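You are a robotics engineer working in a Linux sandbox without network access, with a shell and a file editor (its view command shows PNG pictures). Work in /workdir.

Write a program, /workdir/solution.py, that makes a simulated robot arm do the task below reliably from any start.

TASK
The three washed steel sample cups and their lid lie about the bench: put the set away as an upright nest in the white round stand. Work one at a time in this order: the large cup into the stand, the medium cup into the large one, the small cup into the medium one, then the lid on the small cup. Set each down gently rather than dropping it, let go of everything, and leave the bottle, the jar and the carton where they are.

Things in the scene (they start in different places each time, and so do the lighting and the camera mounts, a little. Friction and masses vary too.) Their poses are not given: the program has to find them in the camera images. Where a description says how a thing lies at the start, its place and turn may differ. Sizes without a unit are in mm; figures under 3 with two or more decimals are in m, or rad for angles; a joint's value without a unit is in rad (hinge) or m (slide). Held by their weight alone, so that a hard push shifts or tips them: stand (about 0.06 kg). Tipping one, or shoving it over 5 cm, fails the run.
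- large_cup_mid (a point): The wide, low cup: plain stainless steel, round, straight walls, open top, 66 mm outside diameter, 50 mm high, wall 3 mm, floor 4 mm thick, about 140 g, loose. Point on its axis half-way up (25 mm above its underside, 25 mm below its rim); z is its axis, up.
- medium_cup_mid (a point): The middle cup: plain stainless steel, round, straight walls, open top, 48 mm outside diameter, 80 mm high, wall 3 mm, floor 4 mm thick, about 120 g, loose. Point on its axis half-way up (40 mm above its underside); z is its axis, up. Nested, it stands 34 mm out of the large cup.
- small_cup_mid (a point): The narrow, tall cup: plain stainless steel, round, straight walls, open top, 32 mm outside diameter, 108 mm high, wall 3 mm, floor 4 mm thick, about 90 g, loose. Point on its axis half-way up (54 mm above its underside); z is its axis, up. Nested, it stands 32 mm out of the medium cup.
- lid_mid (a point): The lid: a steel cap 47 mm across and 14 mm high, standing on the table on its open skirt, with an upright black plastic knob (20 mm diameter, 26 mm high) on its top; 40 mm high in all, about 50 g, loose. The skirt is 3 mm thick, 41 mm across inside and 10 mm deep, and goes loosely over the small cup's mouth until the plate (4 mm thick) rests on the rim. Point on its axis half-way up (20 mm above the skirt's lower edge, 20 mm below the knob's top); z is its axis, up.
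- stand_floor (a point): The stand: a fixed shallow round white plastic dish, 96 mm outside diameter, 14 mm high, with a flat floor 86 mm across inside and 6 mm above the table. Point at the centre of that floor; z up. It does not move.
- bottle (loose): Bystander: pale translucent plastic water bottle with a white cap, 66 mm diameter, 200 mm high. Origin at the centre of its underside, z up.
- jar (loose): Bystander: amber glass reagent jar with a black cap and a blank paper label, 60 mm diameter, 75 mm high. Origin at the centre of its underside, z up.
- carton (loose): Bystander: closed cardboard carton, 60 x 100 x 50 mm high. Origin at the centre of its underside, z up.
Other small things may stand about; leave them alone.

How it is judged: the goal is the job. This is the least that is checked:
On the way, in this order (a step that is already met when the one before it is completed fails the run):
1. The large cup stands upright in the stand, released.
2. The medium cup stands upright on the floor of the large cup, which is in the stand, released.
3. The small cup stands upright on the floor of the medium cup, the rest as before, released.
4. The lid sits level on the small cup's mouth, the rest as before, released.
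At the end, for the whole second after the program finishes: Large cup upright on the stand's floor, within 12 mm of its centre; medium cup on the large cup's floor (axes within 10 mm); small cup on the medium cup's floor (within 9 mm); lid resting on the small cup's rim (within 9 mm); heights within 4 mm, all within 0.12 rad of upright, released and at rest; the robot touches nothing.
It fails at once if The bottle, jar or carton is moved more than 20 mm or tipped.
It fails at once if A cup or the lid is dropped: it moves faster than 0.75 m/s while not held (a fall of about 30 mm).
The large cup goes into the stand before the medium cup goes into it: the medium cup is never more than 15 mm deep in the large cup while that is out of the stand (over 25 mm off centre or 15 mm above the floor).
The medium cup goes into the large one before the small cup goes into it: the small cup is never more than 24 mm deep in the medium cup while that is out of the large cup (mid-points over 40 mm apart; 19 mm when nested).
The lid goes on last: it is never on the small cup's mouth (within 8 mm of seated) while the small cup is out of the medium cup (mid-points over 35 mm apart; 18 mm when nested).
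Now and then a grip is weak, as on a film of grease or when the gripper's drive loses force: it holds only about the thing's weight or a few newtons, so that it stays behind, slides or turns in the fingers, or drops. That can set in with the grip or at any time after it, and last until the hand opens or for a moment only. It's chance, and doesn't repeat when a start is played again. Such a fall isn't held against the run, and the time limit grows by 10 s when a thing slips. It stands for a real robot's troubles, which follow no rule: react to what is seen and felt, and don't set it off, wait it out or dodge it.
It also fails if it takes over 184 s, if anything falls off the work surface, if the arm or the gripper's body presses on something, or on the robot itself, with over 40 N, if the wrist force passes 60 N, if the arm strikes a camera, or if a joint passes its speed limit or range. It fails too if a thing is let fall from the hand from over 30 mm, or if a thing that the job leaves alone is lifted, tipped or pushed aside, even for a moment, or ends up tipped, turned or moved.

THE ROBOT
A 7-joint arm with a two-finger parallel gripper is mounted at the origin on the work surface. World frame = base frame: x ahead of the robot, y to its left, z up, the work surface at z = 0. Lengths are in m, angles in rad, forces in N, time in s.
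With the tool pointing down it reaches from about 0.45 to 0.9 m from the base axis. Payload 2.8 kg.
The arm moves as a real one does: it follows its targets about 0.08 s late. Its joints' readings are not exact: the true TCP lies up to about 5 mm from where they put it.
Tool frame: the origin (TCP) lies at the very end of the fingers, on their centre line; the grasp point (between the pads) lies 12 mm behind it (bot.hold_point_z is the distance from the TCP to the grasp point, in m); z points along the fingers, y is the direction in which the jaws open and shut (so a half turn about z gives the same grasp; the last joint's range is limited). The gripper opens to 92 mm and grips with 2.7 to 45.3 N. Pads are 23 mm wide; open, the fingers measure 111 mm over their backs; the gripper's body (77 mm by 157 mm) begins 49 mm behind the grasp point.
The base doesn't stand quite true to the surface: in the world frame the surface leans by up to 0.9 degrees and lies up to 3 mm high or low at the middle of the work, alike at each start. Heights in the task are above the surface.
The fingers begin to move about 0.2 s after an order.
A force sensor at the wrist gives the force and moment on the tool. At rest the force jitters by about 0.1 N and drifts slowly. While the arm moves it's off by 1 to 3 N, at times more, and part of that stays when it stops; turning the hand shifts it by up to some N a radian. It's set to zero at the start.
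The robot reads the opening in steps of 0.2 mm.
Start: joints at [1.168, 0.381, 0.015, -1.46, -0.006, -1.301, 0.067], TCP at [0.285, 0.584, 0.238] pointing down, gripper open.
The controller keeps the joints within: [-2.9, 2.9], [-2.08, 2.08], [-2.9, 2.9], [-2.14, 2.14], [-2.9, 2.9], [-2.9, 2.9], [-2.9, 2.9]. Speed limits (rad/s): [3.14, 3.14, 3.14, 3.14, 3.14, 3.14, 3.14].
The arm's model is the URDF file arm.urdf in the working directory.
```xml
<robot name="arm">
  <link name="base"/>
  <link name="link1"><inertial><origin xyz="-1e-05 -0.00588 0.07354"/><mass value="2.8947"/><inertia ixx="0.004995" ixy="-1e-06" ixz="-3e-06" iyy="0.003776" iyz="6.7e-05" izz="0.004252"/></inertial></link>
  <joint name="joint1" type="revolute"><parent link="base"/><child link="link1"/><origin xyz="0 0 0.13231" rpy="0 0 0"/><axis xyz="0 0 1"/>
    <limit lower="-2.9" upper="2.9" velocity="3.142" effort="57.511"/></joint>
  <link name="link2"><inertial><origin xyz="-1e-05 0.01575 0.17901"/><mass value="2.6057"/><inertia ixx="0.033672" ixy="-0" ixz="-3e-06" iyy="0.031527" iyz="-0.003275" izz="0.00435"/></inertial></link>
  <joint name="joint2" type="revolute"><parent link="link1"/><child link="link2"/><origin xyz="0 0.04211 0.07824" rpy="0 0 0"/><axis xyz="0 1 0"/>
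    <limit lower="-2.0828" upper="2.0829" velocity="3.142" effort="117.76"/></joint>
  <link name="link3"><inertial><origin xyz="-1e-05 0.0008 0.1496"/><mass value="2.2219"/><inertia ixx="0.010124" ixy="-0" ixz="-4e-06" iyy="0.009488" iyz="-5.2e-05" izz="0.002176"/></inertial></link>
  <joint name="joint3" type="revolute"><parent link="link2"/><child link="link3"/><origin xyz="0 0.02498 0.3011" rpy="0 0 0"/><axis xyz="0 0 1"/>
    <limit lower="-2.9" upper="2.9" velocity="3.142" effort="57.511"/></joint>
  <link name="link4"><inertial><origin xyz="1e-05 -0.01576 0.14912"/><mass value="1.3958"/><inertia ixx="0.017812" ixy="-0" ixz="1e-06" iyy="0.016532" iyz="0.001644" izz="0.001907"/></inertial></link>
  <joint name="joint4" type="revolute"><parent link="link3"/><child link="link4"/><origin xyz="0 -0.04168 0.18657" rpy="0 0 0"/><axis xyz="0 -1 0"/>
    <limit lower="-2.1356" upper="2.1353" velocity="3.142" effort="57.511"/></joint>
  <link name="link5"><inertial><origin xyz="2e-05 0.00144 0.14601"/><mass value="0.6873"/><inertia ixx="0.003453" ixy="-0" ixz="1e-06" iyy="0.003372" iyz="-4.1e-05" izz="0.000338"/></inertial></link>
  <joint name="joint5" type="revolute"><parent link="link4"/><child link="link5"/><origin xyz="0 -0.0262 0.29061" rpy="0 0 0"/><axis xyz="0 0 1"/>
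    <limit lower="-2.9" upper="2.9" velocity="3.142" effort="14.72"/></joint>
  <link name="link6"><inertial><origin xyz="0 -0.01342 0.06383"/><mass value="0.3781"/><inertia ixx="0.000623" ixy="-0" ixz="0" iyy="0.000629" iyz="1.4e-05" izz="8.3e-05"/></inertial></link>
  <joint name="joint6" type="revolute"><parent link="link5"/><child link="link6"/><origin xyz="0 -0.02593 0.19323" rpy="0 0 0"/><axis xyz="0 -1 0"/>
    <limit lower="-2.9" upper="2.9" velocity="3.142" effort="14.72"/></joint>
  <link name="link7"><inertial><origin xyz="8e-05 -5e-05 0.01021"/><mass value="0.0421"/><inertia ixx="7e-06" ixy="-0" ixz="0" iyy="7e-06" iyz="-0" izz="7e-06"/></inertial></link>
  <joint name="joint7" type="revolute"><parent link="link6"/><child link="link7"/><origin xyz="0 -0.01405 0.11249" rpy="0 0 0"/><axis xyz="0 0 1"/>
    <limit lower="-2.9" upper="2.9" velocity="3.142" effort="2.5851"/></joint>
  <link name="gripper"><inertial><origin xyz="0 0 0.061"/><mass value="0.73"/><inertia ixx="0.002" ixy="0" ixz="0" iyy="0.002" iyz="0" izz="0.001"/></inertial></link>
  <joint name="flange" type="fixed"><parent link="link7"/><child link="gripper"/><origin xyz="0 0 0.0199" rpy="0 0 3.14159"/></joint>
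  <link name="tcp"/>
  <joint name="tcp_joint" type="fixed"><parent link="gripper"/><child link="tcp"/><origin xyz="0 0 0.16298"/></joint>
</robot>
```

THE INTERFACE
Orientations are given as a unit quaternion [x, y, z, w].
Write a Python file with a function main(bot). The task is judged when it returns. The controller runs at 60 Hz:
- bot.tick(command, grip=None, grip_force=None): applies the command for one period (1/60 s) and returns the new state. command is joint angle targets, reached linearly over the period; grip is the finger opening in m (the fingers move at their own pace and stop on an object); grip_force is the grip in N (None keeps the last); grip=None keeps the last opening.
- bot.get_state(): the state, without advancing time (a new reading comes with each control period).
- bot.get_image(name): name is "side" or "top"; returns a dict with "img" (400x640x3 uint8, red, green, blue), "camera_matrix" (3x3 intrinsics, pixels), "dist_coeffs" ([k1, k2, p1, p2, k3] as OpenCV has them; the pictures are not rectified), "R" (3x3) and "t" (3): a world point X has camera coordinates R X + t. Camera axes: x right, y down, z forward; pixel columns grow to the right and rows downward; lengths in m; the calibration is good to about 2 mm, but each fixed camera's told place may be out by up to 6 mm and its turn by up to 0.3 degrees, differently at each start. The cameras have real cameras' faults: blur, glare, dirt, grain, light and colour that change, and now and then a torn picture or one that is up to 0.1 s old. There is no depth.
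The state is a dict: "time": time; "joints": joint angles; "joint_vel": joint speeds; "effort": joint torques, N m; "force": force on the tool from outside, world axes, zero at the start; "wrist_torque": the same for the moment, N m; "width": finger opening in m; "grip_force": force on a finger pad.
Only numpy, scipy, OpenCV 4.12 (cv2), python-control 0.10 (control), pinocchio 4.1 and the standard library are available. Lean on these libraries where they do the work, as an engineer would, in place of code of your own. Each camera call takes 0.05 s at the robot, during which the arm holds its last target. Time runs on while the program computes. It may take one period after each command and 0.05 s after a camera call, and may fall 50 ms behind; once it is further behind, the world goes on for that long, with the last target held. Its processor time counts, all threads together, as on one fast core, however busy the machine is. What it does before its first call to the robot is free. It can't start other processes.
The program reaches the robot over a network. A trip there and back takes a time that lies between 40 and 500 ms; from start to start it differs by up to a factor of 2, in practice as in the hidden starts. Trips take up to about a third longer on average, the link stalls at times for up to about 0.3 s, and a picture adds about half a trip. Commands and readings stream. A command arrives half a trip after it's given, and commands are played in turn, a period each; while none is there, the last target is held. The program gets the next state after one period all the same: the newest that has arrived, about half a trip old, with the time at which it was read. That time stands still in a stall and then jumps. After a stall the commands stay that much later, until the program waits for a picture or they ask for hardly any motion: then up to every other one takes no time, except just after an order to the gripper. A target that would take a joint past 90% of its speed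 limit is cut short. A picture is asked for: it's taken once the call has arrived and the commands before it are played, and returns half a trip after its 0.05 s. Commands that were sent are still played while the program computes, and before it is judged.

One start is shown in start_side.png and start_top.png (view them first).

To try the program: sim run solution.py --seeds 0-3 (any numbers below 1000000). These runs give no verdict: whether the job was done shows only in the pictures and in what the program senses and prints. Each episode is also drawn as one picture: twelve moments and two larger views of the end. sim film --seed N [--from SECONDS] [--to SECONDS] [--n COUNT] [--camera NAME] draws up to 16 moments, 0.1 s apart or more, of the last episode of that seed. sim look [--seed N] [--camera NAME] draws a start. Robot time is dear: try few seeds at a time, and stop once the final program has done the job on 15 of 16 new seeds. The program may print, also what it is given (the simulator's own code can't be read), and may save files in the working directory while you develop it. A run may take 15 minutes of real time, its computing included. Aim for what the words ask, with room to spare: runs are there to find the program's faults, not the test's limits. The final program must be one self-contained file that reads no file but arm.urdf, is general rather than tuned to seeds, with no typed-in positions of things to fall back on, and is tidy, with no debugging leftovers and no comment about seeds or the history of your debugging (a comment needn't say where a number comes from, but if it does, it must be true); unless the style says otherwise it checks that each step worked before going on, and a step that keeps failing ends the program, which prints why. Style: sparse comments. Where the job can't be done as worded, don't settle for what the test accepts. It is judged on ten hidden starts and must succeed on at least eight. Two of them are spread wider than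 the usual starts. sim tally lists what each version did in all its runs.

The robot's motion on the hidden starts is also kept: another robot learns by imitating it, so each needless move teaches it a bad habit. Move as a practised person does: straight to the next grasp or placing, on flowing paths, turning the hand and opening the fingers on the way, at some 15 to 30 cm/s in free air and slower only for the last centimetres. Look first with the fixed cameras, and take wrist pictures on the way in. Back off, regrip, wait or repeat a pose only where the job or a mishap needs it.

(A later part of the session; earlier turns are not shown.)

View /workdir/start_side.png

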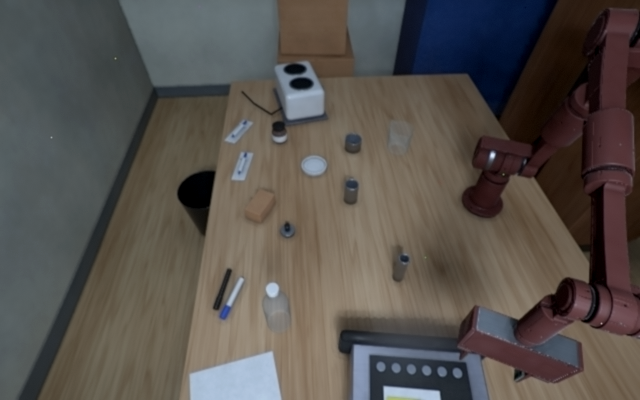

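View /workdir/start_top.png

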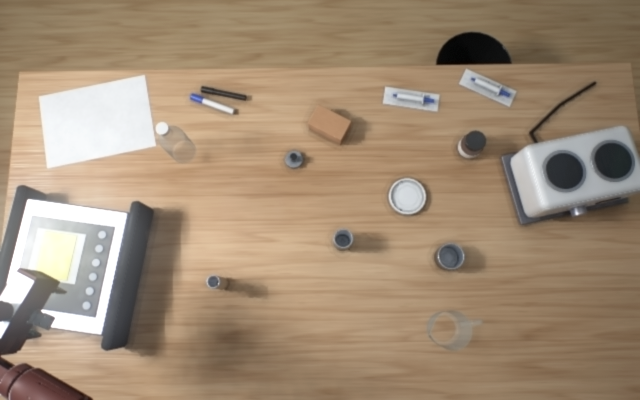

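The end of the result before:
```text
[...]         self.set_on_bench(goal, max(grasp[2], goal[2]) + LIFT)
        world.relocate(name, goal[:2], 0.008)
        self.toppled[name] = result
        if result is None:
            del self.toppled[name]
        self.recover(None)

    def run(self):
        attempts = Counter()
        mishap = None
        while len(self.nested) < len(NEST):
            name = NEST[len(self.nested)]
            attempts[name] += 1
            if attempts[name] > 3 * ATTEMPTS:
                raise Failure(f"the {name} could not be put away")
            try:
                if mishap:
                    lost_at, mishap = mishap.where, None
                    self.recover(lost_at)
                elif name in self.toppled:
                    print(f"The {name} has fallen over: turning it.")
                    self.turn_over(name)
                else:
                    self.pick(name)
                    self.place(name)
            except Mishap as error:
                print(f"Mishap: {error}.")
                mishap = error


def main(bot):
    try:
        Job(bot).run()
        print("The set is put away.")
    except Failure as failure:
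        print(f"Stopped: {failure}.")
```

View /workdir/pics/film_68_300.png

View /workdir/pics/film_68_301.png

View /workdir/pics/film_68_302.png

View /workdir/pics/film_68_303.png

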